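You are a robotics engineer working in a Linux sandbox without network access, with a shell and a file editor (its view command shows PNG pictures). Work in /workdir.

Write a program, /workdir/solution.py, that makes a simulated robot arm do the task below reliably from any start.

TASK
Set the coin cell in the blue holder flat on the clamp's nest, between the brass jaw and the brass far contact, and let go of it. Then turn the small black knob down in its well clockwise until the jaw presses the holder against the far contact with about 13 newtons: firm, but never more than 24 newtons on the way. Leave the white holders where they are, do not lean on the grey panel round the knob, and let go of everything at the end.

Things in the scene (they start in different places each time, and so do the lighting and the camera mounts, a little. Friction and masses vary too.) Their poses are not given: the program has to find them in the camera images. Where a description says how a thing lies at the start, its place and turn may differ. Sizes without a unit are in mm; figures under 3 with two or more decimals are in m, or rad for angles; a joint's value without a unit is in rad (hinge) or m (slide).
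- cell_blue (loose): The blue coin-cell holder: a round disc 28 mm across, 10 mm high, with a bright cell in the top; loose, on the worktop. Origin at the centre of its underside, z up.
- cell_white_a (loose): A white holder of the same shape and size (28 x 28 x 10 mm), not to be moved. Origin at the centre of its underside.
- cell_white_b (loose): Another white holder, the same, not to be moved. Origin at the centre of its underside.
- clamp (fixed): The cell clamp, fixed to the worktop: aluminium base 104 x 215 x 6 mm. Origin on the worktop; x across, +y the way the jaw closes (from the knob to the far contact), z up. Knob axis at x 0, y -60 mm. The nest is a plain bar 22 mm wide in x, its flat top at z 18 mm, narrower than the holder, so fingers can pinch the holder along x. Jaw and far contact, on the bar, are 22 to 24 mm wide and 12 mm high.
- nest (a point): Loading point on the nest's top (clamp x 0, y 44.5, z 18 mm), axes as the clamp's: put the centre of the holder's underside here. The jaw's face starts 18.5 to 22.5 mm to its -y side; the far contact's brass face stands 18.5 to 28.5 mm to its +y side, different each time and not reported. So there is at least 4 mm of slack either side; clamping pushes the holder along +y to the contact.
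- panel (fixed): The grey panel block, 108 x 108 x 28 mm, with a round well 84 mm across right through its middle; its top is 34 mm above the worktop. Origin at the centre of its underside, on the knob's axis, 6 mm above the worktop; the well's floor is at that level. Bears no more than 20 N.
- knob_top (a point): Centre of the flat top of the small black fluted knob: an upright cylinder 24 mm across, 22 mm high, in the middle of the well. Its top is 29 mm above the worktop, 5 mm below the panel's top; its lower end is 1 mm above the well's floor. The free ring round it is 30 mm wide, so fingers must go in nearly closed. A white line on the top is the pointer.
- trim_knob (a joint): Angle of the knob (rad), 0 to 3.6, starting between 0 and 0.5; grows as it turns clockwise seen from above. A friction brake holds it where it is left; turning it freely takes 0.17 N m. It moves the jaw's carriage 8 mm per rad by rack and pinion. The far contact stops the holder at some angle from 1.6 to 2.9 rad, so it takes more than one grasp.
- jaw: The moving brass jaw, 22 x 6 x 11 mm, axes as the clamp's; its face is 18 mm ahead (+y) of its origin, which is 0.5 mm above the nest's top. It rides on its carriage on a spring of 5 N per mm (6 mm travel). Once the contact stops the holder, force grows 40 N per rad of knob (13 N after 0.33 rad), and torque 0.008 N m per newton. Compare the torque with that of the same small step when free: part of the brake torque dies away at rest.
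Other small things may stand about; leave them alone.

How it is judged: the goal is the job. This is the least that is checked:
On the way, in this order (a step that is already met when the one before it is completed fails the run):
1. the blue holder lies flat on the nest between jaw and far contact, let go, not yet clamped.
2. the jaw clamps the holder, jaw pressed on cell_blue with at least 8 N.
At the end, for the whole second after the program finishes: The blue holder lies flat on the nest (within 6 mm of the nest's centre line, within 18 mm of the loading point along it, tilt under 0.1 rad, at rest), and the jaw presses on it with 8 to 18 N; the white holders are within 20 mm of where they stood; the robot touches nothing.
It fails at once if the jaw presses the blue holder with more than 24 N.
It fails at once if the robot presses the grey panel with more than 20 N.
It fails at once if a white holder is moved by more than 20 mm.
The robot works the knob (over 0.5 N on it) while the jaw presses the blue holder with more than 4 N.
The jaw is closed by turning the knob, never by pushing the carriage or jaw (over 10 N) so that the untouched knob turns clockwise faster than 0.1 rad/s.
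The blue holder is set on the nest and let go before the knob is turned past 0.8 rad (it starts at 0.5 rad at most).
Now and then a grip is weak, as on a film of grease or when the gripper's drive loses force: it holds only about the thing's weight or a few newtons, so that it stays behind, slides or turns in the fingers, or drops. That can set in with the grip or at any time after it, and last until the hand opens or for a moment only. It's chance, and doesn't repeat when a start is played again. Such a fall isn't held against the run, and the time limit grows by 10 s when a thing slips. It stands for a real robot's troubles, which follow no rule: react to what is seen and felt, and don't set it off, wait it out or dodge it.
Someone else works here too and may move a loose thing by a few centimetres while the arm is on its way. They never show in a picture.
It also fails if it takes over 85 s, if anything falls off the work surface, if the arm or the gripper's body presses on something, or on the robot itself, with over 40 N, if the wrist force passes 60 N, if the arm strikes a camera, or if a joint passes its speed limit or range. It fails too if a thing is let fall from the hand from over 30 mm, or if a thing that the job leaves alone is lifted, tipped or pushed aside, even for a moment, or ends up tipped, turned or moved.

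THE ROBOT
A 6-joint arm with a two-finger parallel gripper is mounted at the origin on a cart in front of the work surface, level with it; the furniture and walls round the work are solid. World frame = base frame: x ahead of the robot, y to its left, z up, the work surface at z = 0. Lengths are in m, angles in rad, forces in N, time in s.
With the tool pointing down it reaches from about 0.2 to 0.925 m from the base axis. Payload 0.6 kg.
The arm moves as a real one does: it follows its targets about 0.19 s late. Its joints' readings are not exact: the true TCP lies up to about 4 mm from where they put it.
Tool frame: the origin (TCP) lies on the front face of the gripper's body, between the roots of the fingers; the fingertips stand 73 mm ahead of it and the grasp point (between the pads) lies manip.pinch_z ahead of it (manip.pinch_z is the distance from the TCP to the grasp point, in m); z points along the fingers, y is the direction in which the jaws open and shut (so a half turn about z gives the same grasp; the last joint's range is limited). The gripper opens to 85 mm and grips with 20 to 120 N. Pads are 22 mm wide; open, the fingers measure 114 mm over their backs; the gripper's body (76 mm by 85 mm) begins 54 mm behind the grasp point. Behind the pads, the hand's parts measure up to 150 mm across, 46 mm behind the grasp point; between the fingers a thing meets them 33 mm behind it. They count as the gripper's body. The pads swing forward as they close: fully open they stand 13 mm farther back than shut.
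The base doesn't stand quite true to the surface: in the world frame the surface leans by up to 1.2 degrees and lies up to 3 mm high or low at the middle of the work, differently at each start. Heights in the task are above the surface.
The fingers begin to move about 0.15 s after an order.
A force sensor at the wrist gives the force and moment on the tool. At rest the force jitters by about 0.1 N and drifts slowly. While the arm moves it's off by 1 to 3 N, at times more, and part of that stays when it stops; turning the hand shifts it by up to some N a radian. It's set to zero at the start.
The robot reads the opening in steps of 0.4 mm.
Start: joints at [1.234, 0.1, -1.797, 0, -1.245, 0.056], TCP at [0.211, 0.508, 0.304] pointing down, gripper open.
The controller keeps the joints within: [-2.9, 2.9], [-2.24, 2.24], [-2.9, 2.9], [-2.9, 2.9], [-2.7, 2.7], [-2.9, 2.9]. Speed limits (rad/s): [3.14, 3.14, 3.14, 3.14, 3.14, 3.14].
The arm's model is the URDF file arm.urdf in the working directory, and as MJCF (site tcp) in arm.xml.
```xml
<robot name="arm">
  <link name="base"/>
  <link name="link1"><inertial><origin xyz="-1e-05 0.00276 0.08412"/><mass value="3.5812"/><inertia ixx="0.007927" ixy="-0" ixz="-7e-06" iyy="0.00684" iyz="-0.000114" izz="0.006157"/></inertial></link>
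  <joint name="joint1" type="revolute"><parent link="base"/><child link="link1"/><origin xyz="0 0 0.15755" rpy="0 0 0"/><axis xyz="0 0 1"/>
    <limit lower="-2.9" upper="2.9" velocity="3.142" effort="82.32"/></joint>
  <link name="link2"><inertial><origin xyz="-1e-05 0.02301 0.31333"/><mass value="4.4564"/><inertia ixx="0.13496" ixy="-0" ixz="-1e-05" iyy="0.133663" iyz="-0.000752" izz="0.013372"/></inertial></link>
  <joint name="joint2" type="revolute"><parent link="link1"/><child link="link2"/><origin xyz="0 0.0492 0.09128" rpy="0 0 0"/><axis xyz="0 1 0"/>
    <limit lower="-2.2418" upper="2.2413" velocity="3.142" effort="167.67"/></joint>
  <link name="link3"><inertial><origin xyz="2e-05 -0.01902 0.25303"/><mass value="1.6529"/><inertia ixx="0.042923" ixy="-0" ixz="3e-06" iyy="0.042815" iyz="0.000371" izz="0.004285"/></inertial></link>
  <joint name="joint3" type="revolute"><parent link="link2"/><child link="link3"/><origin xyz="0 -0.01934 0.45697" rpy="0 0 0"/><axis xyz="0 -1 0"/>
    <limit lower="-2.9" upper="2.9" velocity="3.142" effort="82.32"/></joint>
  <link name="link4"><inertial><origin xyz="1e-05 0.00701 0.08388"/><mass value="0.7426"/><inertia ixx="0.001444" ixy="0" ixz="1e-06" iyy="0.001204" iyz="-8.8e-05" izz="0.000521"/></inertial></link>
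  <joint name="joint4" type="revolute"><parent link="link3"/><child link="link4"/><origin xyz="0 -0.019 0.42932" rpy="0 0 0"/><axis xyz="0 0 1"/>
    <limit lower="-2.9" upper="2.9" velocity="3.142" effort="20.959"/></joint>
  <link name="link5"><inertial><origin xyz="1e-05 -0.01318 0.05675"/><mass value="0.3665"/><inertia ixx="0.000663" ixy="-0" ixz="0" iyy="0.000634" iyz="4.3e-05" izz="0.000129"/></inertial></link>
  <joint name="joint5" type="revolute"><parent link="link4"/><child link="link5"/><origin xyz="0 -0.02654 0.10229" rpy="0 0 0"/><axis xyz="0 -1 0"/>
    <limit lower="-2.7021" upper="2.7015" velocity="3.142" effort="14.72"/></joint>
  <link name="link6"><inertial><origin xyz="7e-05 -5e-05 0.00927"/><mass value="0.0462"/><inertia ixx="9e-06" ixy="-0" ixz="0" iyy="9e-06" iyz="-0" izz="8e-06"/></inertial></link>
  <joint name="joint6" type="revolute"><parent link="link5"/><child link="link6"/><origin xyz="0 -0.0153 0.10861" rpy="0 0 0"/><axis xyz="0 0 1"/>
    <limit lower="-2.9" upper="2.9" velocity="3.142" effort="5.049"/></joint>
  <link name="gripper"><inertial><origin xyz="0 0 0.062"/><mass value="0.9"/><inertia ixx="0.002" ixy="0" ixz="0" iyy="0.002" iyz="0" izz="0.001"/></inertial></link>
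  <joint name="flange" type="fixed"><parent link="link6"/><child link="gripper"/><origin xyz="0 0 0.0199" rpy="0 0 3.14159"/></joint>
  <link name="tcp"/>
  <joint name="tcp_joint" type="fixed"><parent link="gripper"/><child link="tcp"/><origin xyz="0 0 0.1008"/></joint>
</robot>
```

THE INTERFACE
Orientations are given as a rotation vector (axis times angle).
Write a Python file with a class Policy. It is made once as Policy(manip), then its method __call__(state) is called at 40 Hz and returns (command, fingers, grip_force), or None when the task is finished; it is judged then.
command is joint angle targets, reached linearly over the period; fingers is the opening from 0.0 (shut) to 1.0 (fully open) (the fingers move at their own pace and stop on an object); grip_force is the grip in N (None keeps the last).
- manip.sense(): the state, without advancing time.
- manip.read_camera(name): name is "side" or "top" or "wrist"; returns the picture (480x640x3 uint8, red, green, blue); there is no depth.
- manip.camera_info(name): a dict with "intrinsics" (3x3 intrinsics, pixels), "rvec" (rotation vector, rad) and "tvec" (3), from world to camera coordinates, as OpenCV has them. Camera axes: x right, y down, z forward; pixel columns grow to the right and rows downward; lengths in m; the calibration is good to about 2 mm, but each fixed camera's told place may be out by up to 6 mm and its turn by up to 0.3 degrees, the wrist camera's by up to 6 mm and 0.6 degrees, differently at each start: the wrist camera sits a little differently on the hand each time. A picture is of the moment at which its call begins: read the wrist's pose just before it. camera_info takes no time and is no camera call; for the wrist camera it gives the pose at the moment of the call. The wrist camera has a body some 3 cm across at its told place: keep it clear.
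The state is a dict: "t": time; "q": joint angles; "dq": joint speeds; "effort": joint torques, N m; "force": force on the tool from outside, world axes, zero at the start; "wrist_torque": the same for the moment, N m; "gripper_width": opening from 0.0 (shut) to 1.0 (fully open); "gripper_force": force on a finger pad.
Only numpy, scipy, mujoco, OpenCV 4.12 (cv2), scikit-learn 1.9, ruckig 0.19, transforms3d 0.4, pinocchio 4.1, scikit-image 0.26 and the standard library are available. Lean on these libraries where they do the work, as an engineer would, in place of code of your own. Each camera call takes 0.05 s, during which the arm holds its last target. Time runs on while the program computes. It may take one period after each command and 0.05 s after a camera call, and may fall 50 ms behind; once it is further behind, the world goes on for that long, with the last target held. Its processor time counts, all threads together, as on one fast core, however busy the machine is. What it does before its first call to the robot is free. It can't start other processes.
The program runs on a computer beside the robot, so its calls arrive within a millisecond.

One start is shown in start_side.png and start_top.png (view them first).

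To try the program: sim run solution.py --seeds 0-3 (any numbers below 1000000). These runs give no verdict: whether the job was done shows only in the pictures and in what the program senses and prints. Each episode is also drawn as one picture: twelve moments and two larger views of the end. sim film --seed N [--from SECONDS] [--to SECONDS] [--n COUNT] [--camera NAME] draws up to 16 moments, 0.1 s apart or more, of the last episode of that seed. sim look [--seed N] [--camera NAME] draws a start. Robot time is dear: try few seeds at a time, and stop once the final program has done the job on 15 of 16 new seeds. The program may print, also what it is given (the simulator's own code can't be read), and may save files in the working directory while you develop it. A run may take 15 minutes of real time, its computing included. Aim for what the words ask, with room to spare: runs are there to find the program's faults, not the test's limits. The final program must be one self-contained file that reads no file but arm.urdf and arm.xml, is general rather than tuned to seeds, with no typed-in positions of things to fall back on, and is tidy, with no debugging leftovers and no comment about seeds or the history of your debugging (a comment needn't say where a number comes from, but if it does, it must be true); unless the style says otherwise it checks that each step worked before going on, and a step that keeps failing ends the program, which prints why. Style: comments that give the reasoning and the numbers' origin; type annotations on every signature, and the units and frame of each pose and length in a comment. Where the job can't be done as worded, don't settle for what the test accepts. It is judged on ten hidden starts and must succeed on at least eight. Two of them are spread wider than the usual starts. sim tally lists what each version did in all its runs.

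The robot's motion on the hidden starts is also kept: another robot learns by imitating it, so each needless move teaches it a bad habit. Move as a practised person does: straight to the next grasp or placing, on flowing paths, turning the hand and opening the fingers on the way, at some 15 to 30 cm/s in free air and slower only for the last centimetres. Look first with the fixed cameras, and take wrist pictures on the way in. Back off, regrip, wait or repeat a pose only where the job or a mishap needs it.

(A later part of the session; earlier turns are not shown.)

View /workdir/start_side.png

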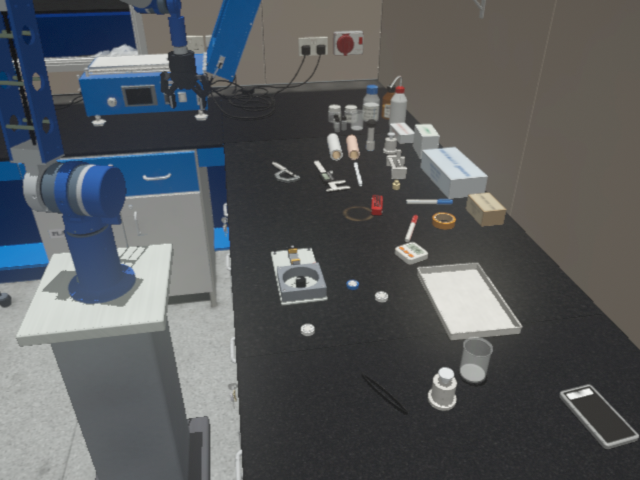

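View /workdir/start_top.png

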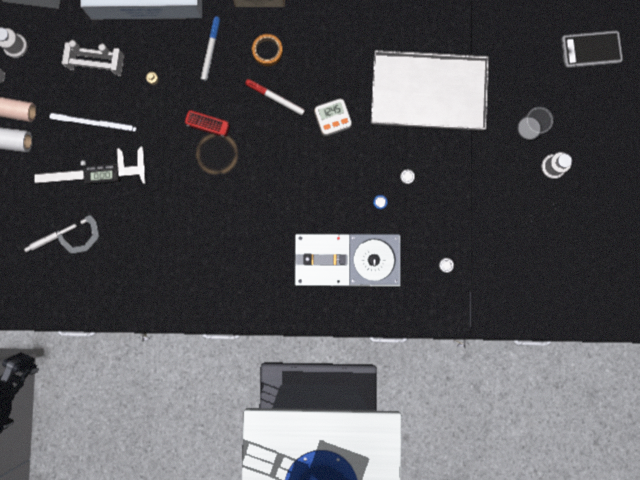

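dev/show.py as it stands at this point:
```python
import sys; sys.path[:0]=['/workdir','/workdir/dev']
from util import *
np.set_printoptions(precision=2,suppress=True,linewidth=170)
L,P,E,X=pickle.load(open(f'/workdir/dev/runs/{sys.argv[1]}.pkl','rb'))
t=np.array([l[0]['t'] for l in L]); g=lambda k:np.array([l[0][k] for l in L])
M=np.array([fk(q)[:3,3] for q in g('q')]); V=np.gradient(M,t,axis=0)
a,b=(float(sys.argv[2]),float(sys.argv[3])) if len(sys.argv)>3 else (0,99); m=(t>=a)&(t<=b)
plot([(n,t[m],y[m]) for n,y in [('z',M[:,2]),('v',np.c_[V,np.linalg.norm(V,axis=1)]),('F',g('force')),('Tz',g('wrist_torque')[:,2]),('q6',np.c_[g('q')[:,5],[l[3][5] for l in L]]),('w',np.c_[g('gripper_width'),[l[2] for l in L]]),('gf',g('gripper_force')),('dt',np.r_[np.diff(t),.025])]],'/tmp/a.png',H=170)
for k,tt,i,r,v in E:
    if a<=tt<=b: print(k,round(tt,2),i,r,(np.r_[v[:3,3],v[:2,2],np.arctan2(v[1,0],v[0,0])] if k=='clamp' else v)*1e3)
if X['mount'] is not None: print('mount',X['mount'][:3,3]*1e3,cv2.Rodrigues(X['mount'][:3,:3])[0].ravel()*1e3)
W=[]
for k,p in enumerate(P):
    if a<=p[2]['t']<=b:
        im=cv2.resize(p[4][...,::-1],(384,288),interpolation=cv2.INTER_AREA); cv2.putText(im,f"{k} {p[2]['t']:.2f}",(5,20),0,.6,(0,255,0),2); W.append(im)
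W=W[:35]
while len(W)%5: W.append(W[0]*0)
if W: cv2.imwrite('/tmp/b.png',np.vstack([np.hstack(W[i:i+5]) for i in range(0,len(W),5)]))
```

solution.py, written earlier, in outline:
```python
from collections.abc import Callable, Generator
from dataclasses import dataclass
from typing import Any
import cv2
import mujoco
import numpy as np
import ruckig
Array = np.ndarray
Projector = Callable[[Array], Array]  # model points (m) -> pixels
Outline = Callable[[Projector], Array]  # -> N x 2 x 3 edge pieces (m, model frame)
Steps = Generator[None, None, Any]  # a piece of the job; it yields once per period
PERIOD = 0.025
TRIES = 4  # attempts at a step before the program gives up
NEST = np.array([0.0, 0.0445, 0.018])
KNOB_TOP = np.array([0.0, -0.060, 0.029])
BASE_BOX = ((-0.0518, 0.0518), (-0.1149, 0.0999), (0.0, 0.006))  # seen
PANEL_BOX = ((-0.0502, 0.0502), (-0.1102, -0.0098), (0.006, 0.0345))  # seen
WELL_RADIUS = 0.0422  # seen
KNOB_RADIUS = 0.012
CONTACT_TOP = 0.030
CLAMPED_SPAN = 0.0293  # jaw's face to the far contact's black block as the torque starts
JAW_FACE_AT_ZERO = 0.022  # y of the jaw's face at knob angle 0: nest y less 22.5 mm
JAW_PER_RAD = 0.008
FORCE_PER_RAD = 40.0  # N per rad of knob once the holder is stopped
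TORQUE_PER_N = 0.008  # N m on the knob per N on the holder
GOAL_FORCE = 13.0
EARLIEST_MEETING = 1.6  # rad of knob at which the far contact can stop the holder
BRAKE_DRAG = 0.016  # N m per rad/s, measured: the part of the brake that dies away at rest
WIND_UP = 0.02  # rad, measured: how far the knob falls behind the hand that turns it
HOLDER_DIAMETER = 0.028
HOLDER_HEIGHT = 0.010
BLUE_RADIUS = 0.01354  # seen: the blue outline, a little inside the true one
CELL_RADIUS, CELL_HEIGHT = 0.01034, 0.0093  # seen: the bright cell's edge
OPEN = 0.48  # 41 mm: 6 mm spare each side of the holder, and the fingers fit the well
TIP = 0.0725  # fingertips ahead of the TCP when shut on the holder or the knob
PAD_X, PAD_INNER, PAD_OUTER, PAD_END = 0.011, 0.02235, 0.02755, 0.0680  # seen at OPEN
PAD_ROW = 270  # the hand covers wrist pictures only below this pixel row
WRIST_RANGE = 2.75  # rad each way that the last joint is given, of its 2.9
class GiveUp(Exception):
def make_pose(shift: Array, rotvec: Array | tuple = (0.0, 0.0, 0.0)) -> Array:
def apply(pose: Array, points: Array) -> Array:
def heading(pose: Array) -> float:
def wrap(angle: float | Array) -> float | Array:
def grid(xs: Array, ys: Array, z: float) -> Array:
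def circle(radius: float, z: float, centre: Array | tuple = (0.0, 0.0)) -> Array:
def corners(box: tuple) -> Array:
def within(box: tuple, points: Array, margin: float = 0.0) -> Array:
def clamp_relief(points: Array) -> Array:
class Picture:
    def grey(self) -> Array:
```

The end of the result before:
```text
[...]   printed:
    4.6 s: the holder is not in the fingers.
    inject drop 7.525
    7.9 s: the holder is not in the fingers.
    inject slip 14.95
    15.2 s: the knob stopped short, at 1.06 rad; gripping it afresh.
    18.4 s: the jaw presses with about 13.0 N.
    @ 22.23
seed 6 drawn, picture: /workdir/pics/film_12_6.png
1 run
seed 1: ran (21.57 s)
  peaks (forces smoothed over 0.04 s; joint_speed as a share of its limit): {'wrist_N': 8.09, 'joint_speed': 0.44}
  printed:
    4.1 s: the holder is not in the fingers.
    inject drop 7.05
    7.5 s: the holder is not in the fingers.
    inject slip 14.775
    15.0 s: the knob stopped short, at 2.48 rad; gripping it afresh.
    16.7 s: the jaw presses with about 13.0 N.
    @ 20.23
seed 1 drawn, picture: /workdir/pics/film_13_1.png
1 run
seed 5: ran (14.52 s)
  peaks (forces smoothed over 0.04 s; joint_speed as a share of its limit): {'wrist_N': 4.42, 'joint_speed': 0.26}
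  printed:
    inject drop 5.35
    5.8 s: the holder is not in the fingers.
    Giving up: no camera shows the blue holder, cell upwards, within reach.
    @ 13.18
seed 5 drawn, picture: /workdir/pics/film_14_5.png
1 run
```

```bash
cd /workdir; python dev/ana.py 6i 1i; python dev/show.py 5i 4.5 15 >/dev/null; cp /tmp/b.png /tmp/c.png; python dev/show.py 1i 3 13
```

View /tmp/c.png

View /tmp/b.png

View /tmp/a.png

```text
6i: exp 2.650 felt-exp -0.000 slope 0.29 base 0.195 end 0.094 hand 2.979 ptr [0.03 0.03 1.07 1.06 2.93 2.93] Fmax [2.96 5.31 4.82] knobtool [ 0.17  0.18  0.62  0.34  0.41 -0.46] dW [ 0.51 -1.14 -0.13] contacts [72.1 72.3 72.5 72.4] placed [ 0.03  0.32 -0.7 ] tipOverNest 1.8 touchF 8.3 | jawback0-8a 16.59 spring N 12.3
1i: exp 2.463 felt-exp +0.092 slope 0.25 base 0.169 end 0.095 hand 2.876 ptr [0.39 0.38 2.48 2.47 2.84 2.84] Fmax [3.9  3.83 5.76] knobtool [ 0.37  0.04  0.67  0.07  0.66 -0.18] dW [ 1.02 -0.91  0.03] contacts [70.9 70.8 70.9 71.  71.  71. ] placed [ 0.15  0.34 -0.78] tipOverNest 2.9 touchF 8.5 | jawback0-8a 16.02 spring N 11.9
holder 3.1 6 True [510.45 -15.91   1.26]
holder 4.6 7 True [509.25 -15.73   0.49]
holder 4.83 8 True [509.21 -15.79   0.3 ]
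holder 5.05 9 True [509.2  -15.75   0.6 ]
holder 5.28 10 True [509.23 -15.96   0.64]
clamp 7.1 11 True [567.28 148.15  -1.06   6.97   8.59 321.14]
clamp 7.33 12 True [567.49 149.04  -1.59   7.78   7.47 322.88]
holder 7.95 13 True [547.05 189.56  16.4 ]
holder 8.18 14 True [547.09 189.5   16.55]
holder 8.4 15 True [547.26 189.59  16.65]
holder 8.62 16 True [547.21 189.48  16.9 ]
clamp 9.53 17 True [567.58 149.17  -2.26   8.33   5.67 323.88]
clamp 9.75 18 True [567.52 149.2   -1.9   10.32   1.74 324.86]
clamp 9.97 19 True [567.71 149.22  -1.3    9.97   1.15 324.24]
clamp 11.15 20 True [567.63 149.17  -2.34   9.99   0.95 323.77]
holder 11.15 20 True [553.68 191.75  14.98]
clamp 12.0 21 True [567.22 149.02  -1.4   14.85   1.52 326.44]
clamp 12.47 22 True [567.29 148.82  -1.61  15.96   2.76 326.35]
mount [ 68.88  -9.05 -69.87] [-207.27 -204.72 1562.32]
```

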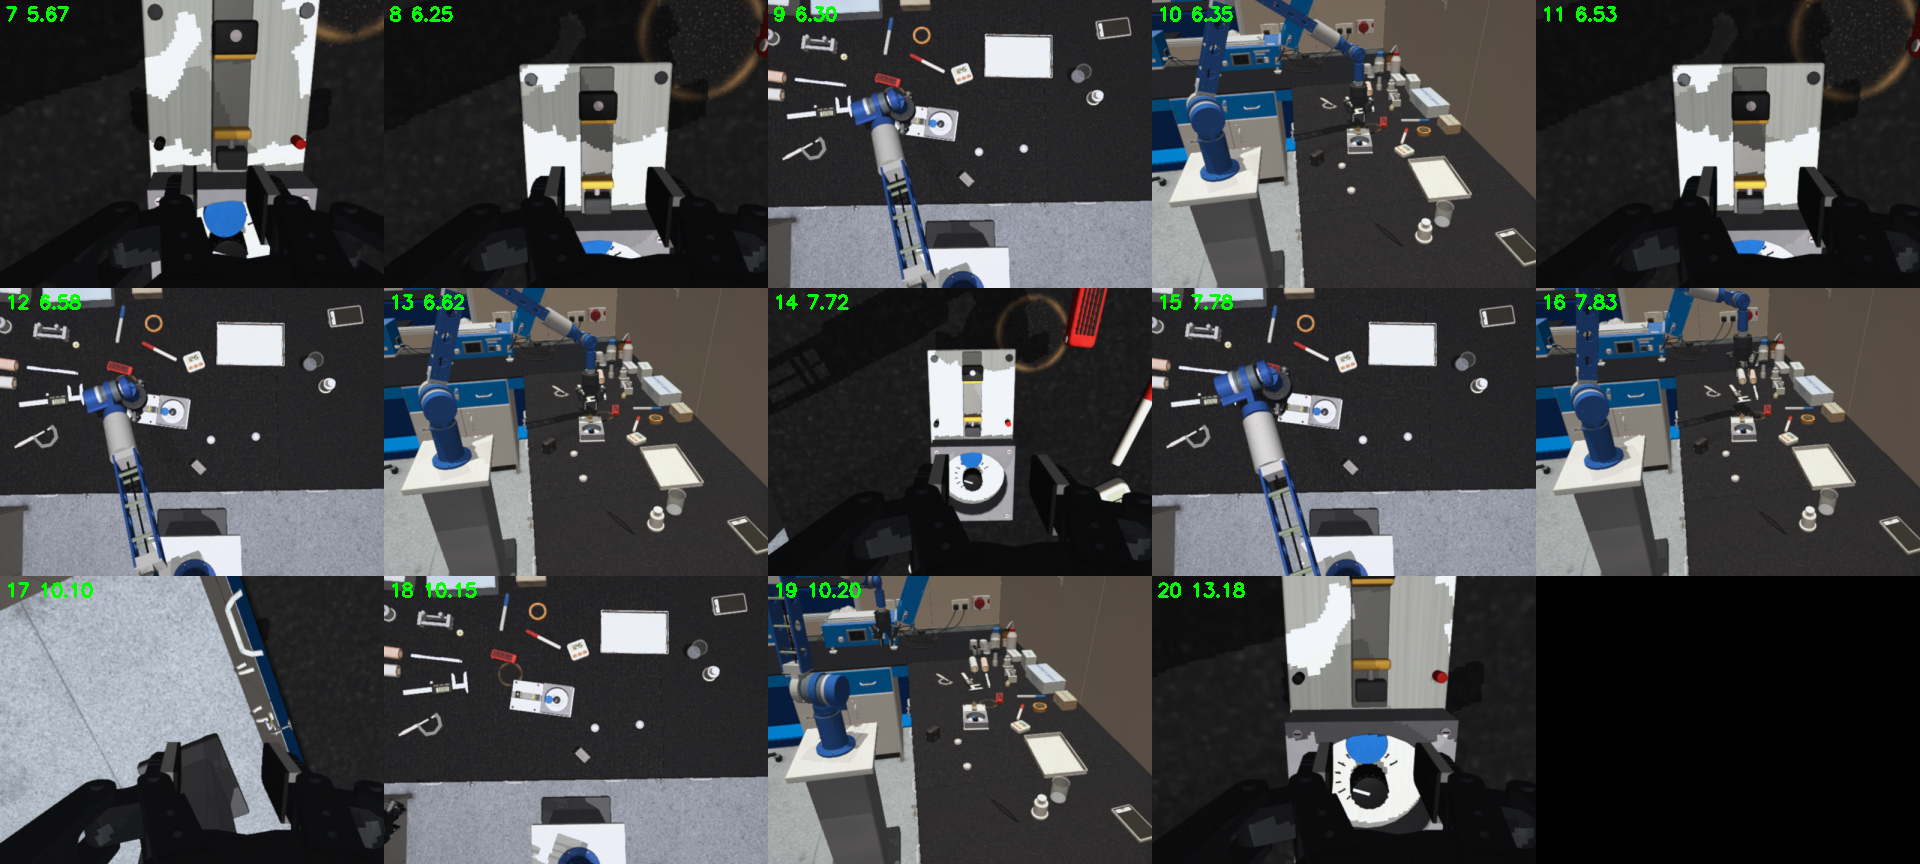

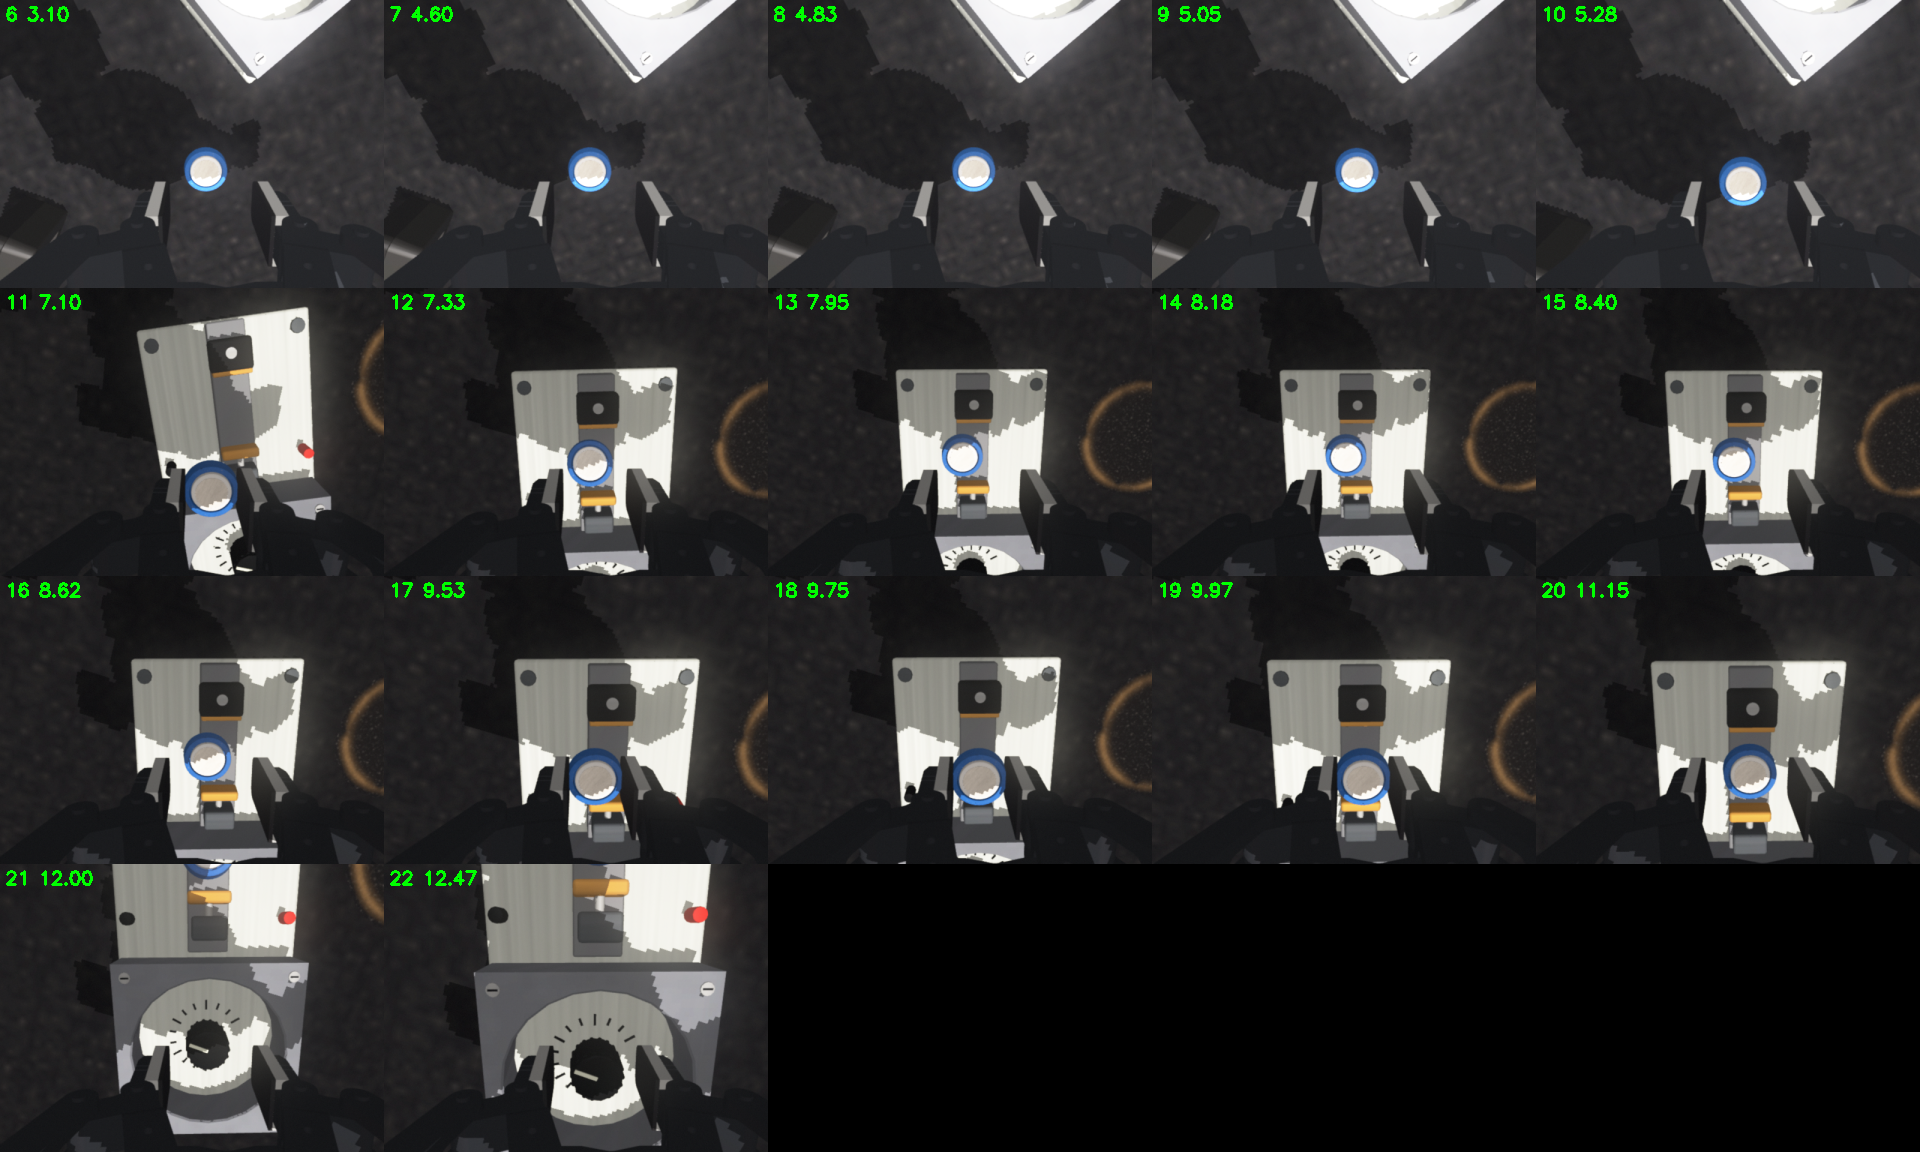

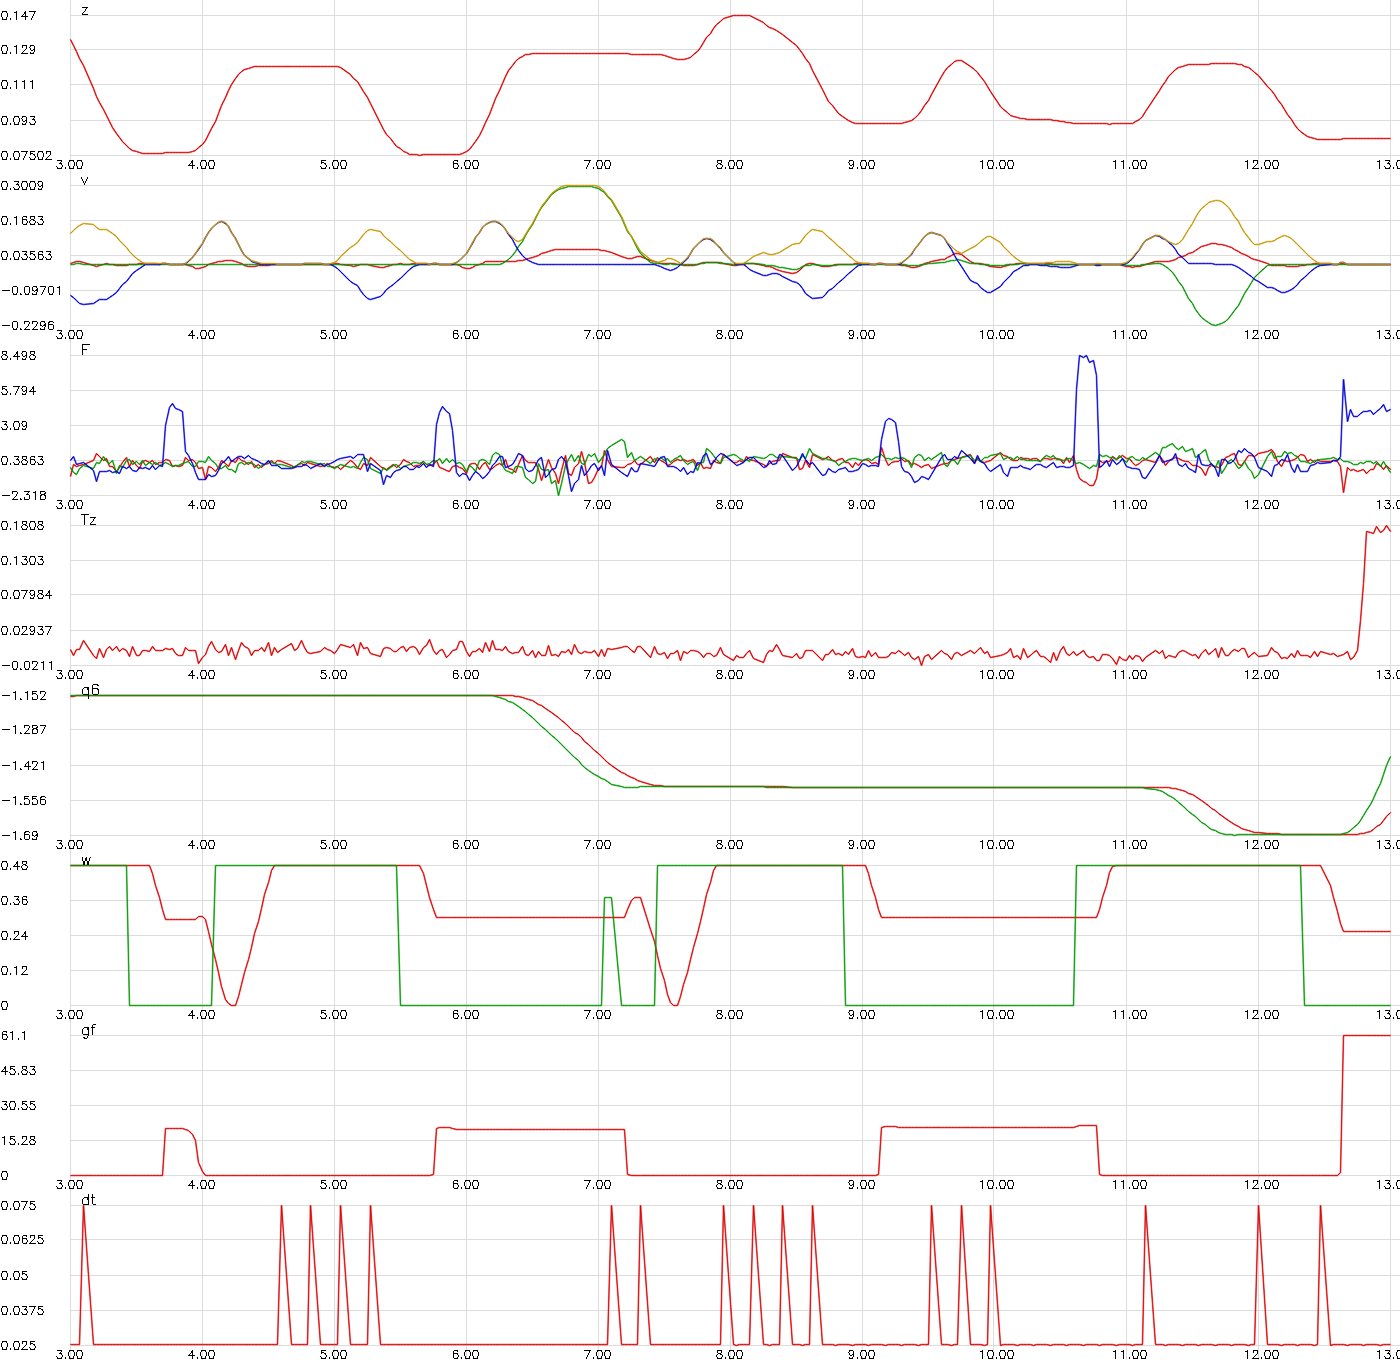

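```bash
cd /workdir; cat > dev/t7.py <<'E'
import sys,pickle,time; sys.path[:0]=['.','dev']
from solution import *
rng=np.random.default_rng(0); bad=0;n=0;T=[]
for s in (0,1,3,4,5,11):
  L,P,E,X=pickle.load(open(f'dev/runs/{s}.pkl','rb')); p=P[0]
  top=Picture(p[4],p[3]['intrinsics'],np.linalg.inv(make_pose(p[3]['tvec'],p[3]['rvec']))); c=find_clamp(top)
  box=corners(((-.058,.058),(-.121,.106),(.015,.015)))[::2]; src=top.project(apply(c,box)).astype('f4')
  m=np.zeros((480,640),'u1'); cv2.fillConvexPoly(m,cv2.convexHull(src.astype('i4')),1); clean=p[4].copy(); clean[m>0]=np.median(p[4][280:320,500:600],axis=(0,1))
  for k in range(14):
    c2=make_pose([rng.uniform(.385,.67) if k%2 else .39,rng.uniform(-.08,.3),0],(0,0,rng.uniform(-.8,.8) if k%2 else rng.uniform(-.2,.2)))
    H=cv2.getPerspectiveTransform(src,top.project(apply(c2,box)).astype('f4')); m2=cv2.warpPerspective(m,H,(640,480)); im=np.where(m2[...,None]>0,cv2.warpPerspective(p[4],H,(640,480)),clean)
    t=time.process_time(); r=find_clamp(Picture(im,top.intrinsics,top.camera)); T.append(time.process_time()-t); n+=1
    if r is None or np.linalg.norm(r[:3,3]-c2[:3,3])>.004 or abs(heading(r)-heading(c2))>.04: bad+=1; print(s,c2[:2,3],heading(c2),None if r is None else (r[:2,3],heading(r)))
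print(bad,n,np.mean(T))
E
python dev/t7.py
```

```text
1 [ 0.63479801 -0.05774415] -0.26221270312694345 None
1 84 0.09379382546428569
```

```bash
cd /workdir; sed -i "s/bad+=1; print/bad+=1; cv2.imwrite('\/tmp\/b.png',cv2.resize(im[80:300,260:520,::-1],None,fx=3,fy=3)); print/" dev/t7.py; python dev/t7.py; sed -n '/^class Policy/,$p' solution.py
```

View /tmp/b.png

```text
1 [ 0.63479801 -0.05774415] -0.26221270312694345 None
1 84 0.09661810466666665
class Policy:
    """Runs the job as a generator that is advanced once per control period."""

    def __init__(self, manip: Any) -> None:
        self.manip = manip
        self.arm = Kinematics()
        self.job = self.run()
        self.state: dict = {}
        self.q = np.zeros(6)  # last joint targets
        self.path = Path(np.zeros(4))
        self.fingers, self.grip = 1.0, 30.0
        self.next_look = 0.0  # time from which another wrist picture is due
        self.darkest: Array | None = None  # darkest value of each wrist pixel at OPEN
        self.mount: Array | None = None  # the wrist camera's true pose in the tool frame
        self.clamp = np.eye(4)  # the clamp's world pose
        self.clamp_blur = np.inf  # blur (pixels) of the wrist picture it was last fitted in
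        self.holder = np.zeros(3)  # world position (m) of the holder's underside
        self.low = self.tall = np.zeros((0, 3))  # world points (m) of things to keep off
        self.contacts: list[tuple[float, float]] = []  # (blur, far contact's y in m, clamp frame)

    def __call__(self, state: dict) -> tuple[Array, float, float] | None:
        self.state = state
        try:
            next(self.job)
        except StopIteration:
            return None
        self.q = self.arm.joints(self.path.target(self.manip.sense()["t"] + PERIOD), self.q)
        return self.q, self.fingers, self.grip

    # ---- moving

    @property
    def now(self) -> float:
        return self.state["t"]

    def hand(self) -> Array:
        """The measured hand pose, its yaw counted on from the path's."""
        pose = self.arm.tool(self.state["q"])
        q = self.state["q"]
        return np.r_[pose[:3, 3], q[0] - q[5] + wrap(heading(pose) - q[0] + q[5])]

    def move(self, goal: Array, speed: float = 0.3) -> float:
        """Start a stroke to a hand pose; returns the time at which it will end."""
        return self.now + self.path.add(goal, self.now, speed)

    def rise_to(self, z: float, speed: float = 0.3) -> float:
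        """Start a vertical stroke to a world height (m) of the TCP; returns its end time."""
        return self.move(np.r_[self.path.goal[:2], z, self.path.goal[3]], speed)

    def shift_to(self, place: Array, yaw: float | None = None) -> float:
        """Start a level stroke to a world place (m) and yaw; returns its end time."""
        return self.move(np.r_[place[:2], self.path.goal[2], self.path.goal[3] if yaw is None else yaw])

    def halt(self) -> None:
        """Drop all strokes and hold the hand where it is, as on touching something."""
        self.path = Path(self.hand())

    def coast(self) -> None:
        """Drop all strokes and let the lagging hand run out to where it was last led."""
        self.path = Path(self.path.target(self.now))

    def wait_until(self, time: float) -> Steps:
        while self.now < time:
            yield

    def off_goal(self) -> float:
        """Level distance (m) that the fingers are still to be led, by travel or by turning."""
        left = self.path.goal - self.path.target(self.now)
        return float(np.linalg.norm(left[:2]) + 0.035 * abs(left[3]))

    def usable_yaw(self, yaws: Array, place: Array) -> Array:
        """Which yaws the last joint can give at a world place (m).  With the fingers down
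        that joint stands at the place's bearing less the yaw."""
        return abs(np.arctan2(place[1], place[0]) - yaws) < WRIST_RANGE

    def nest_yaw(self) -> float:
        """The yaw at which the fingers pinch along the clamp's x and the camera is on the
        far contact's side, unless the last joint cannot reach that."""
        yaws = heading(self.clamp) + np.pi * np.array([0.5, -1.5, -0.5, 1.5])
        return float(yaws[self.usable_yaw(yaws, self.clamp[:3, 3])][0])

    # ---- looking

    def look(self, name: str) -> Picture:
        """Take a picture; a wrist picture is placed by the mount found from the pads."""
        state, info = self.manip.sense(), self.manip.camera_info(name)
        told = np.linalg.inv(make_pose(info["tvec"], info["rvec"]))
        picture = Picture(self.manip.read_camera(name), np.array(info["intrinsics"]), told)
        if name != "wrist":
            return picture
        self.next_look = self.now + 0.2
        tool = self.arm.tool(state["q"])
        if self.mount is None:
            self.find_mount(Picture(picture.rgb, picture.intrinsics, np.linalg.inv(tool) @ told))
        if self.mount is not None:
            # Measured: the exposure takes up to the last 0.02 s, with its middle on average
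            # 0.005 s back.  At the working distance that smears 60 pixels per m/s.
            earlier = self.arm.tool(state["q"] - 0.005 * state["dq"])
            picture.camera = earlier @ self.mount
            picture.blur = 60 * float(np.linalg.norm((tool - earlier)[:3, 3] * (1, 1, 0.3))) / 0.005
        return picture

    def find_mount(self, picture: Picture) -> None:
        """Find the wrist camera on the hand from the pads; picture.camera is its told pose
        in the tool frame.  Keeping each pixel's darkest value removes bright backgrounds."""
        if abs(self.state["gripper_width"] - OPEN) > 0.01:
            return
        grey = picture.grey()
        self.darkest = grey if self.darkest is None else np.minimum(self.darkest, grey)
        told = picture.camera
        edges = apply(np.linalg.inv(told), pad_edges())
        pose, confirmed = fit_outline(picture, self.darkest, lambda _: edges, told,
                                      (0.004,) * 3 + (0.004,) * 3, (36, 6, 3, 2))
        if confirmed.size == len(edges) and confirmed.reshape(6, -1).mean(axis=1).min() > 0.75:
            self.mount = told @ np.linalg.inv(pose) @ told

    def see_clamp(self, wrist: Picture) -> bool:
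        """Refine the clamp's pose, and note the far contact's place if it is in view."""
        # The top camera's and the arm's errors add up to 17 mm, or 48 pixels.
        reaches = (48, 8, 4, 2) if np.isinf(self.clamp_blur) else (14, 4, 2)
        pose, confirmed = fit_outline(wrist, wrist.grey(), clamp_outline, self.clamp,
                                      (0.005, 0.005, 0.003, 0.004, 0.004, 0.02), reaches)
        if confirmed.sum() < 70 or confirmed.mean() < 0.4:  # the hand hides about a third
            return False
        self.clamp, self.clamp_blur = pose, wrist.blur
        contact = find_contact(wrist, pose)
        if contact is not None:
            self.contacts.append((wrist.blur, contact))
        return True

    def see_holder(self, wrist: Picture) -> bool:
        """Find the holder, wherever it is in a wrist picture."""
        rough = find_blue_ring(wrist, self.clamp)
        place = None if rough is None or self.mount is None else fit_holder(wrist, rough)
        if place is not None:
            self.holder = place
        return place is not None

    def see_neighbours(self, wrist: Picture, correction: Array) -> None:
        """Bring the holder's neighbours up to date, as they too may have been moved;
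        correction (m, world) is what the same picture did to the holder's place."""
        if np.linalg.norm(correction) < 0.013:  # the top camera's error, which they share
            self.low, self.tall = self.low + correction, self.tall + correction
        above_pads = Picture(wrist.rgb[:PAD_ROW], wrist.intrinsics, wrist.camera)
        # Close up, lit worktop is twice as bright as shaded worktop, hence the high contrast.
        self.low = np.vstack([self.low, *find_clutter(above_pads, self.clamp, self.holder, 3.0)])

    def survey(self) -> Steps:
        """Find the clamp, the holder and their neighbours with the top camera."""
        for _ in range(TRIES):
            top = self.look("top")
            clamp = find_clamp(top)
            holder = None if clamp is None else find_blue_ring(top, clamp)
            if holder is not None:
                self.clamp, self.holder = clamp, holder
                self.low, self.tall = find_clutter(top, clamp, holder, 1.4)
                self.state = self.manip.sense()
                return
            yield
        raise GiveUp("the top camera does not show the " + ("clamp" if clamp is None else "blue holder"))

    def search(self, home: Array) -> Steps:
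        """Find a lost holder: from here, then from ever higher, then with the arm drawn back
        to home (a hand pose), out of the top camera's way.  Returns whether it was the
        wrist camera that saw it."""
        here = self.path.goal
        above = [np.r_[here[:2], max(here[2], z), here[3]] for z in (self.hover_height(), home[2])]
        for viewpoint in (here, *above, home):
            yield from self.wait_until(self.move(viewpoint))
            if self.see_holder(self.look("wrist")):
                return True
            for name in ("top", "side"):
                place = find_blue_ring(self.look(name), self.clamp)
                if place is not None:
                    self.holder = place
                    return False
            yield
        raise GiveUp("no camera shows the blue holder, cell upwards, within reach")

    # ---- the holder

    def room(self, yaw: float) -> float:
        """Clearance (m) between the open hand, down at the holder, and its neighbours."""
        around = self.holder + grid(*[np.arange(-0.07, 0.07, 0.003)] * 2, 0.0).reshape(-1, 3)
        local = apply(np.linalg.inv(self.clamp), around)
        relief = clamp_relief(local)
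        fixed = around[(relief > 0) & (relief > local[:, 2] + 0.003)]
        # Half sizes along the tool's x and y: of the fingers, and of the links above them.
        clearances = [0.05]
        for points, half in ((np.vstack([self.low, fixed]), (0.011, 0.035)), (self.tall, (0.02, 0.06))):
            seen = apply(np.linalg.inv(make_pose(self.holder, (0, 0, yaw))), points)[:, :2]
            clearances.append((abs(seen) - half).max(axis=1).min(initial=0.05))
        return min(clearances)

    def grasp_yaw(self, preferred: float, enough: float) -> float:
        """The yaw nearest to preferred that leaves enough room (m), else the roomiest."""
        yaws = preferred + np.radians(sorted(range(-120, 121, 10), key=abs))
        best, best_room = preferred, -np.inf
        for yaw in yaws[self.usable_yaw(yaws, self.holder)]:
            room = self.room(yaw)
            if room >= enough:
                return float(yaw)
            if room > best_room + 0.001:
                best, best_room = float(yaw), room
        return best

    def bumped(self, rest: Array) -> bool:
        """Halt if the force has left its resting value (N) by more than motion explains."""
        hit = bool(np.linalg.norm(self.state["force"] - rest) > 6)
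        if hit:
            self.halt()
        return hit

    def hover_height(self) -> float:
        """World height (m) of the TCP with the tips above the tallest neighbours (55 mm)."""
        return self.clamp[2, 3] + TIP + 0.068

    def line_up(self) -> Steps:
        """Bring the open hand over the holder, wherever the wrist camera shows it to be by
        now.  Returns, with the hand still sinking, whether it is in line."""
        self.fingers = OPEN
        hover, arrival = self.hover_height(), self.now
        if np.linalg.norm(self.holder[:2] - self.path.goal[:2]) < 0.01:
            hover = min(hover, self.path.goal[2])  # it was left behind right here
        else:
            if self.path.goal[2] < hover:
                yield from self.wait_until(self.rise_to(hover) - 0.15)
            # The camera sees the holder only from nearly above, so the descent comes last.
            height = min(self.path.goal[2], hover + 0.055)
            arrival = self.move(np.r_[self.holder[:2], height, self.grasp_yaw(self.nest_yaw(), 0.012)])
        yield from self.wait_until(arrival - 0.6)
        patience, seen, sinking = arrival + 0.9, -np.inf, False
        while self.now < min(patience, arrival + 5.0):
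            if not sinking and self.now > arrival - 0.35:
                sinking = True
                self.rise_to(hover, 0.2)
            if self.now > self.next_look:
                wrist, before = self.look("wrist"), self.holder
                if self.see_holder(wrist):
                    self.see_neighbours(wrist, self.holder - before)
                    if hover < self.hover_height() and np.linalg.norm(self.holder - before) > 0.015:
                        return False  # too low to go after it
                    lined_up = self.shift_to(self.holder, self.grasp_yaw(self.path.goal[3], 0.006))
                    patience, seen = max(patience, lined_up + 0.8), self.now
            if sinking and self.now - seen < 0.3 and self.off_goal() < 0.012 and self.hand()[2] < hover + 0.045:
                return True
            yield
        return False

    def straddle_holder(self) -> Steps:
        """Lower the fingers round the holder, watching it; returns whether they got there."""
        # The tips stop 1.8 mm short of its underside, which glare makes seem higher if anything.
        stand_off = np.array([0.0, 0.0, TIP + 0.0018])
        rest, landing = self.state["force"], self.rise_to((self.holder + stand_off)[2], 0.15)
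        while self.now < landing - 0.05:
            if self.bumped(rest):
                return False
            above = self.hand()[2] - TIP - self.holder[2]
            if self.now > self.next_look and above > 0.02 and self.see_holder(self.look("wrist")):
                # The lower the hand, the less of a shift it can still follow.
                if np.linalg.norm(self.holder[:2] - self.path.goal[:2]) > max(0.005, (above - 0.015) / 4):
                    self.halt()
                    return False
                self.move(np.r_[self.holder + stand_off, self.path.goal[3]])
            yield
        return True

    def close(self, grip: float) -> Steps:
        """Close the fingers with a grip (N) and wait until they have stopped."""
        self.fingers, self.grip = 0.0, grip
        deadline = self.now + 0.8
        while self.now < deadline and self.state["gripper_force"] < 0.7 * grip:
            yield

    def release(self) -> Steps:
        """Open the fingers and wait until they are well on their way."""
        self.fingers = OPEN
        deadline = self.now + 0.8
        while self.now < deadline and self.state["gripper_width"] < OPEN - 0.08:
            yield

    def holding(self) -> bool:
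        """Whether the fingers stand as they do on the holder, where they read 0.30."""
        return 0.2 < self.state["gripper_width"] < 0.38

    def travel_height(self, start: Array, end: Array) -> float:
        """World height (m) at which the tips clear everything between two world places:
        the panel (34 mm) always, and tall neighbours (about 55 mm) if any are near."""
        line = np.linspace(start[:2], end[:2], 20)
        near = np.linalg.norm(self.tall[:, None, :2] - line, axis=2).min(initial=1.0) < 0.06
        return self.clamp[2, 3] + (0.075 if near else 0.052)

    def carry_to_nest(self) -> Steps:
        """Lift the holder, carry it over and set it down.  Returns whether it arrived."""
        held = np.array([0.0, 0.0, self.holder[2] - self.hand()[2]])  # TCP to underside, world axes
        nest = apply(self.clamp, NEST)
        lifted = self.rise_to(self.travel_height(self.holder, nest) - held[2])
        arrival, landing, seen = np.inf, np.inf, False
        while self.holding() and self.now < landing - 0.12:
            if np.isinf(arrival) and self.now > lifted - 0.28:
                arrival = self.shift_to(nest, self.nest_yaw())
            if self.now > max(self.next_look, arrival - 0.27) and self.hand()[2] + held[2] > nest[2] + 0.014:
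                wrist = self.look("wrist")
                # The holder may have slipped in the fingers, so it too is measured afresh.
                place = fit_holder(wrist, self.hand()[:3] + held)
                if place is not None:
                    held = place - self.hand()[:3]
                if self.see_clamp(wrist):
                    nest, seen = apply(self.clamp, NEST), True
                    height = self.path.goal[2] if np.isinf(landing) else nest[2] - held[2] + 0.001
                    self.move(np.r_[(nest - held)[:2], height, self.nest_yaw()])
            if np.isinf(landing):
                # The slack is 4 mm; a picture blurred by under 10 pixels is good to 2 mm.
                if seen and self.clamp_blur < 10 and self.off_goal() < 0.01:
                    landing, rest = self.rise_to(nest[2] - held[2] + 0.001, 0.13), self.state["force"]
                elif self.now > arrival + 2.0:
                    raise GiveUp("the wrist camera cannot make out the clamp")
            elif self.bumped(rest):
                return self.holding()
            yield
        if not self.holding():
            self.coast()
            return False
        # Feel for the nest at 10 mm/s, as the arm is stiff: some 20 N per mm.
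        deadline, forces = self.rise_to(self.path.goal[2] - 0.005, 0.01) + 0.2, []
        while self.holding() and self.now < deadline:
            forces.append(self.state["force"][2])
            if forces[-1] - np.median(forces) > 2.5:
                break
            yield
        self.halt()
        return self.holding()

    def on_nest(self) -> bool:
        """Whether the holder, as last seen, lies on the nest between jaw and contact."""
        error = apply(np.linalg.inv(self.clamp), self.holder) - NEST
        return bool(abs(error[0]) < 0.004 and -0.008 < error[1] < 0.015 and abs(error[2]) < 0.0025)

    def load_holder(self) -> Steps:
        """Put the holder on the nest; ends with the open hand rising from it."""
        home = self.hand()
        for _ in range(TRIES + 1):
            if not ((yield from self.line_up()) and (yield from self.straddle_holder())):
                trouble = "the fingers did not get round the holder"
            else:
                yield from self.close(20.0)  # the least grip; the holder is light
                if self.holding() and (yield from self.carry_to_nest()):
                    yield from self.release()
                    yield from self.wait_until(self.rise_to(self.clamp[2, 3] + TIP + 0.05) - 0.25)
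                    wrist = self.look("wrist")
                    self.see_clamp(wrist)
                    if self.see_holder(wrist) and self.on_nest():
                        return
                    trouble = "the holder does not lie on the nest"
                else:
                    trouble = "the holder is not in the fingers"
            print(f"{self.now:.1f} s: {trouble}.")
            self.rise_to(max(self.path.goal[2], self.hand()[2] + 0.02))
            yield from self.release()
            if (yield from self.search(home)) and self.on_nest():
                return
        raise GiveUp(trouble)

    # ---- the knob

    def knob_yaw(self, turn: float) -> float:
        """The yaw nearest to the present one from which the last joint can still turn
        clockwise by turn (rad), with 0.3 rad in hand."""
        knob = apply(self.clamp, KNOB_TOP)
        return max(self.path.goal[3], np.arctan2(knob[1], knob[0]) + turn + 0.3 - WRIST_RANGE)

    def straddle_knob(self, turn: float) -> Steps:
        """Bring the open fingers down round the knob, ready for a turn (rad); returns
        whether they got there.  The clamp is known well enough from the nest to set off."""
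        arrival = self.shift_to(apply(self.clamp, KNOB_TOP), self.knob_yaw(turn))
        while self.off_goal() > 0.008:
            yield
        # The pads take the upper 16 mm of the knob and stay 7 mm off the floor.
        rest, landing = self.state["force"], self.rise_to(apply(self.clamp, KNOB_TOP)[2] - 0.016 + TIP, 0.13)
        while self.now < landing - 0.05:
            if self.bumped(rest):
                return False
            if landing - 0.2 > self.now > max(self.next_look, arrival) and self.see_clamp(self.look("wrist")):
                self.shift_to(apply(self.clamp, KNOB_TOP))
            yield
        return True

    def read_knob(self, otherwise: float) -> float:
        """The knob's angle (rad) from a fresh wrist picture, or otherwise if it is unclear."""
        wrist = self.look("wrist")
        self.see_clamp(wrist)
        angle = find_pointer(wrist, self.clamp)
        return otherwise if angle is None else angle

    def turn_knob(self, angle: float, expected: float, samples: list[tuple[float, float]]) -> Steps:
        """Grip the knob, thought to stand at angle, and turn it to the goal force; expected
        is the meeting angle from the pictures (rad).  Adds to samples (see meeting_angle).
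        Stops early if the pads slide."""
        # 60 N carries twice the final 0.27 N m even if the pads' friction is only 0.4.
        self.fingers, self.grip = 0.0, 60.0
        yield from self.wait_until(self.now + 0.125)  # the hand settles before the fingers move
        rest_force, rest_torque = self.state["force"], self.state["wrist_torque"][2]
        angle = self.read_knob(angle) - WIND_UP
        yield from self.close(self.grip)
        start, led, rate, faint = self.state["q"][5], angle, 0.0, 0
        while True:
            reached, speed = angle + self.state["q"][5] - start, self.state["dq"][5]
            torque = self.state["wrist_torque"][2] - BRAKE_DRAG * speed
            if reached > angle + 0.04 and speed > 0.2:
                # Far below the brake's 0.17 N m, the pads are sliding on the knob.
                faint = faint + 1 if torque - rest_torque < 0.1 else 0
                if not faint:
                    samples.append((reached, torque))
            meeting = meeting_angle(expected, samples)
            if meeting > 3.25:  # any later and the goal lies beyond the knob's 3.6 rad
                raise GiveUp("the jaw has met nothing within its travel")
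            left = max(min(meeting + GOAL_FORCE / FORCE_PER_RAD - led, WRIST_RANGE - self.q[5]), 0.0)
            if faint > 1:
                self.halt()
                return
            if left < 0.01 and led - reached < 0.015:
                return
            # Brisk while the knob is free, 0.6 rad/s from 0.4 rad before the meeting, so
            # that the bend is felt in time despite the lag; 4 rad/s^2 between speeds.
            cruise = min(1.4, np.sqrt(0.6 ** 2 + 8 * max(meeting - 0.4 - led, 0)))
            rate = min(rate + 4 * PERIOD, cruise, np.sqrt(8 * left), left / PERIOD)
            led += rate * PERIOD
            # Giving way by 0.1 mm/s per N centres the hand on the knob's axis.
            self.path.goal += PERIOD * np.r_[1e-4 * (self.state["force"] - rest_force), -rate]
            yield

    def tighten(self) -> Steps:
        """Turn the knob until the jaw presses with the goal force; ends holding the knob."""
        expected, latest = EARLIEST_MEETING, 3.0  # unseen, the contact is found by feel alone
        if self.contacts:
            block = min(self.contacts)[1]  # from the sharpest picture
            expected = latest = (block - CLAMPED_SPAN - JAW_FACE_AT_ZERO) / JAW_PER_RAD
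        goal = latest + GOAL_FORCE / FORCE_PER_RAD
        for _ in range(TRIES):
            if (yield from self.straddle_knob(goal)):
                break
            print(f"{self.now:.1f} s: the fingers met something on the way to the knob.")
            yield from self.wait_until(self.rise_to(self.hover_height()) + 0.1)
            self.see_clamp(self.look("wrist"))
        else:
            raise GiveUp("the fingers cannot get round the knob")
        samples: list[tuple[float, float]] = []
        angle = 0.5  # the most it can start at, so an unread pointer errs on the light side
        for _ in range(TRIES + 2):
            earlier = len(samples)
            yield from self.turn_knob(angle, expected, samples)
            angle = self.read_knob(samples[-1][0] if len(samples) > earlier else angle)
            if len(samples) > earlier and abs(angle - samples[-1][0]) > 0.1:
                del samples[earlier:]  # the pads slid unfelt, so these angles are wrong
            force = FORCE_PER_RAD * (angle - meeting_angle(expected, samples))
            if force > GOAL_FORCE + 4.5:
                raise GiveUp(f"the jaw presses too hard, with about {force:.0f} N")
            if force > GOAL_FORCE - 2.5:
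                print(f"{self.now:.1f} s: the jaw presses with about {force:.1f} N.")
                return
            print(f"{self.now:.1f} s: the knob stopped short, at {angle:.2f} rad; gripping it afresh.")
            yield from self.release()
            yield from self.wait_until(self.shift_to(self.path.goal, self.knob_yaw(goal - angle)))
        raise GiveUp("the knob does not follow the fingers")

    def run(self) -> Steps:
        """The whole job.  However it ends, the hand lets go and rises clear."""
        self.q = np.array(self.state["q"])
        self.halt()
        try:
            yield from self.survey()
            yield from self.load_holder()
            yield from self.tighten()
        except GiveUp as reason:
            print(f"Giving up: {reason}.")
            self.halt()
            if self.holding() and self.hand()[2] > self.clamp[2, 3] + TIP + 0.03:
                return  # in mid-air the holder is kept rather than dropped
        yield from self.release()
        yield from self.wait_until(self.rise_to(max(self.path.goal[2], self.clamp[2, 3] + TIP + 0.06), 0.2) + 0.1)
```

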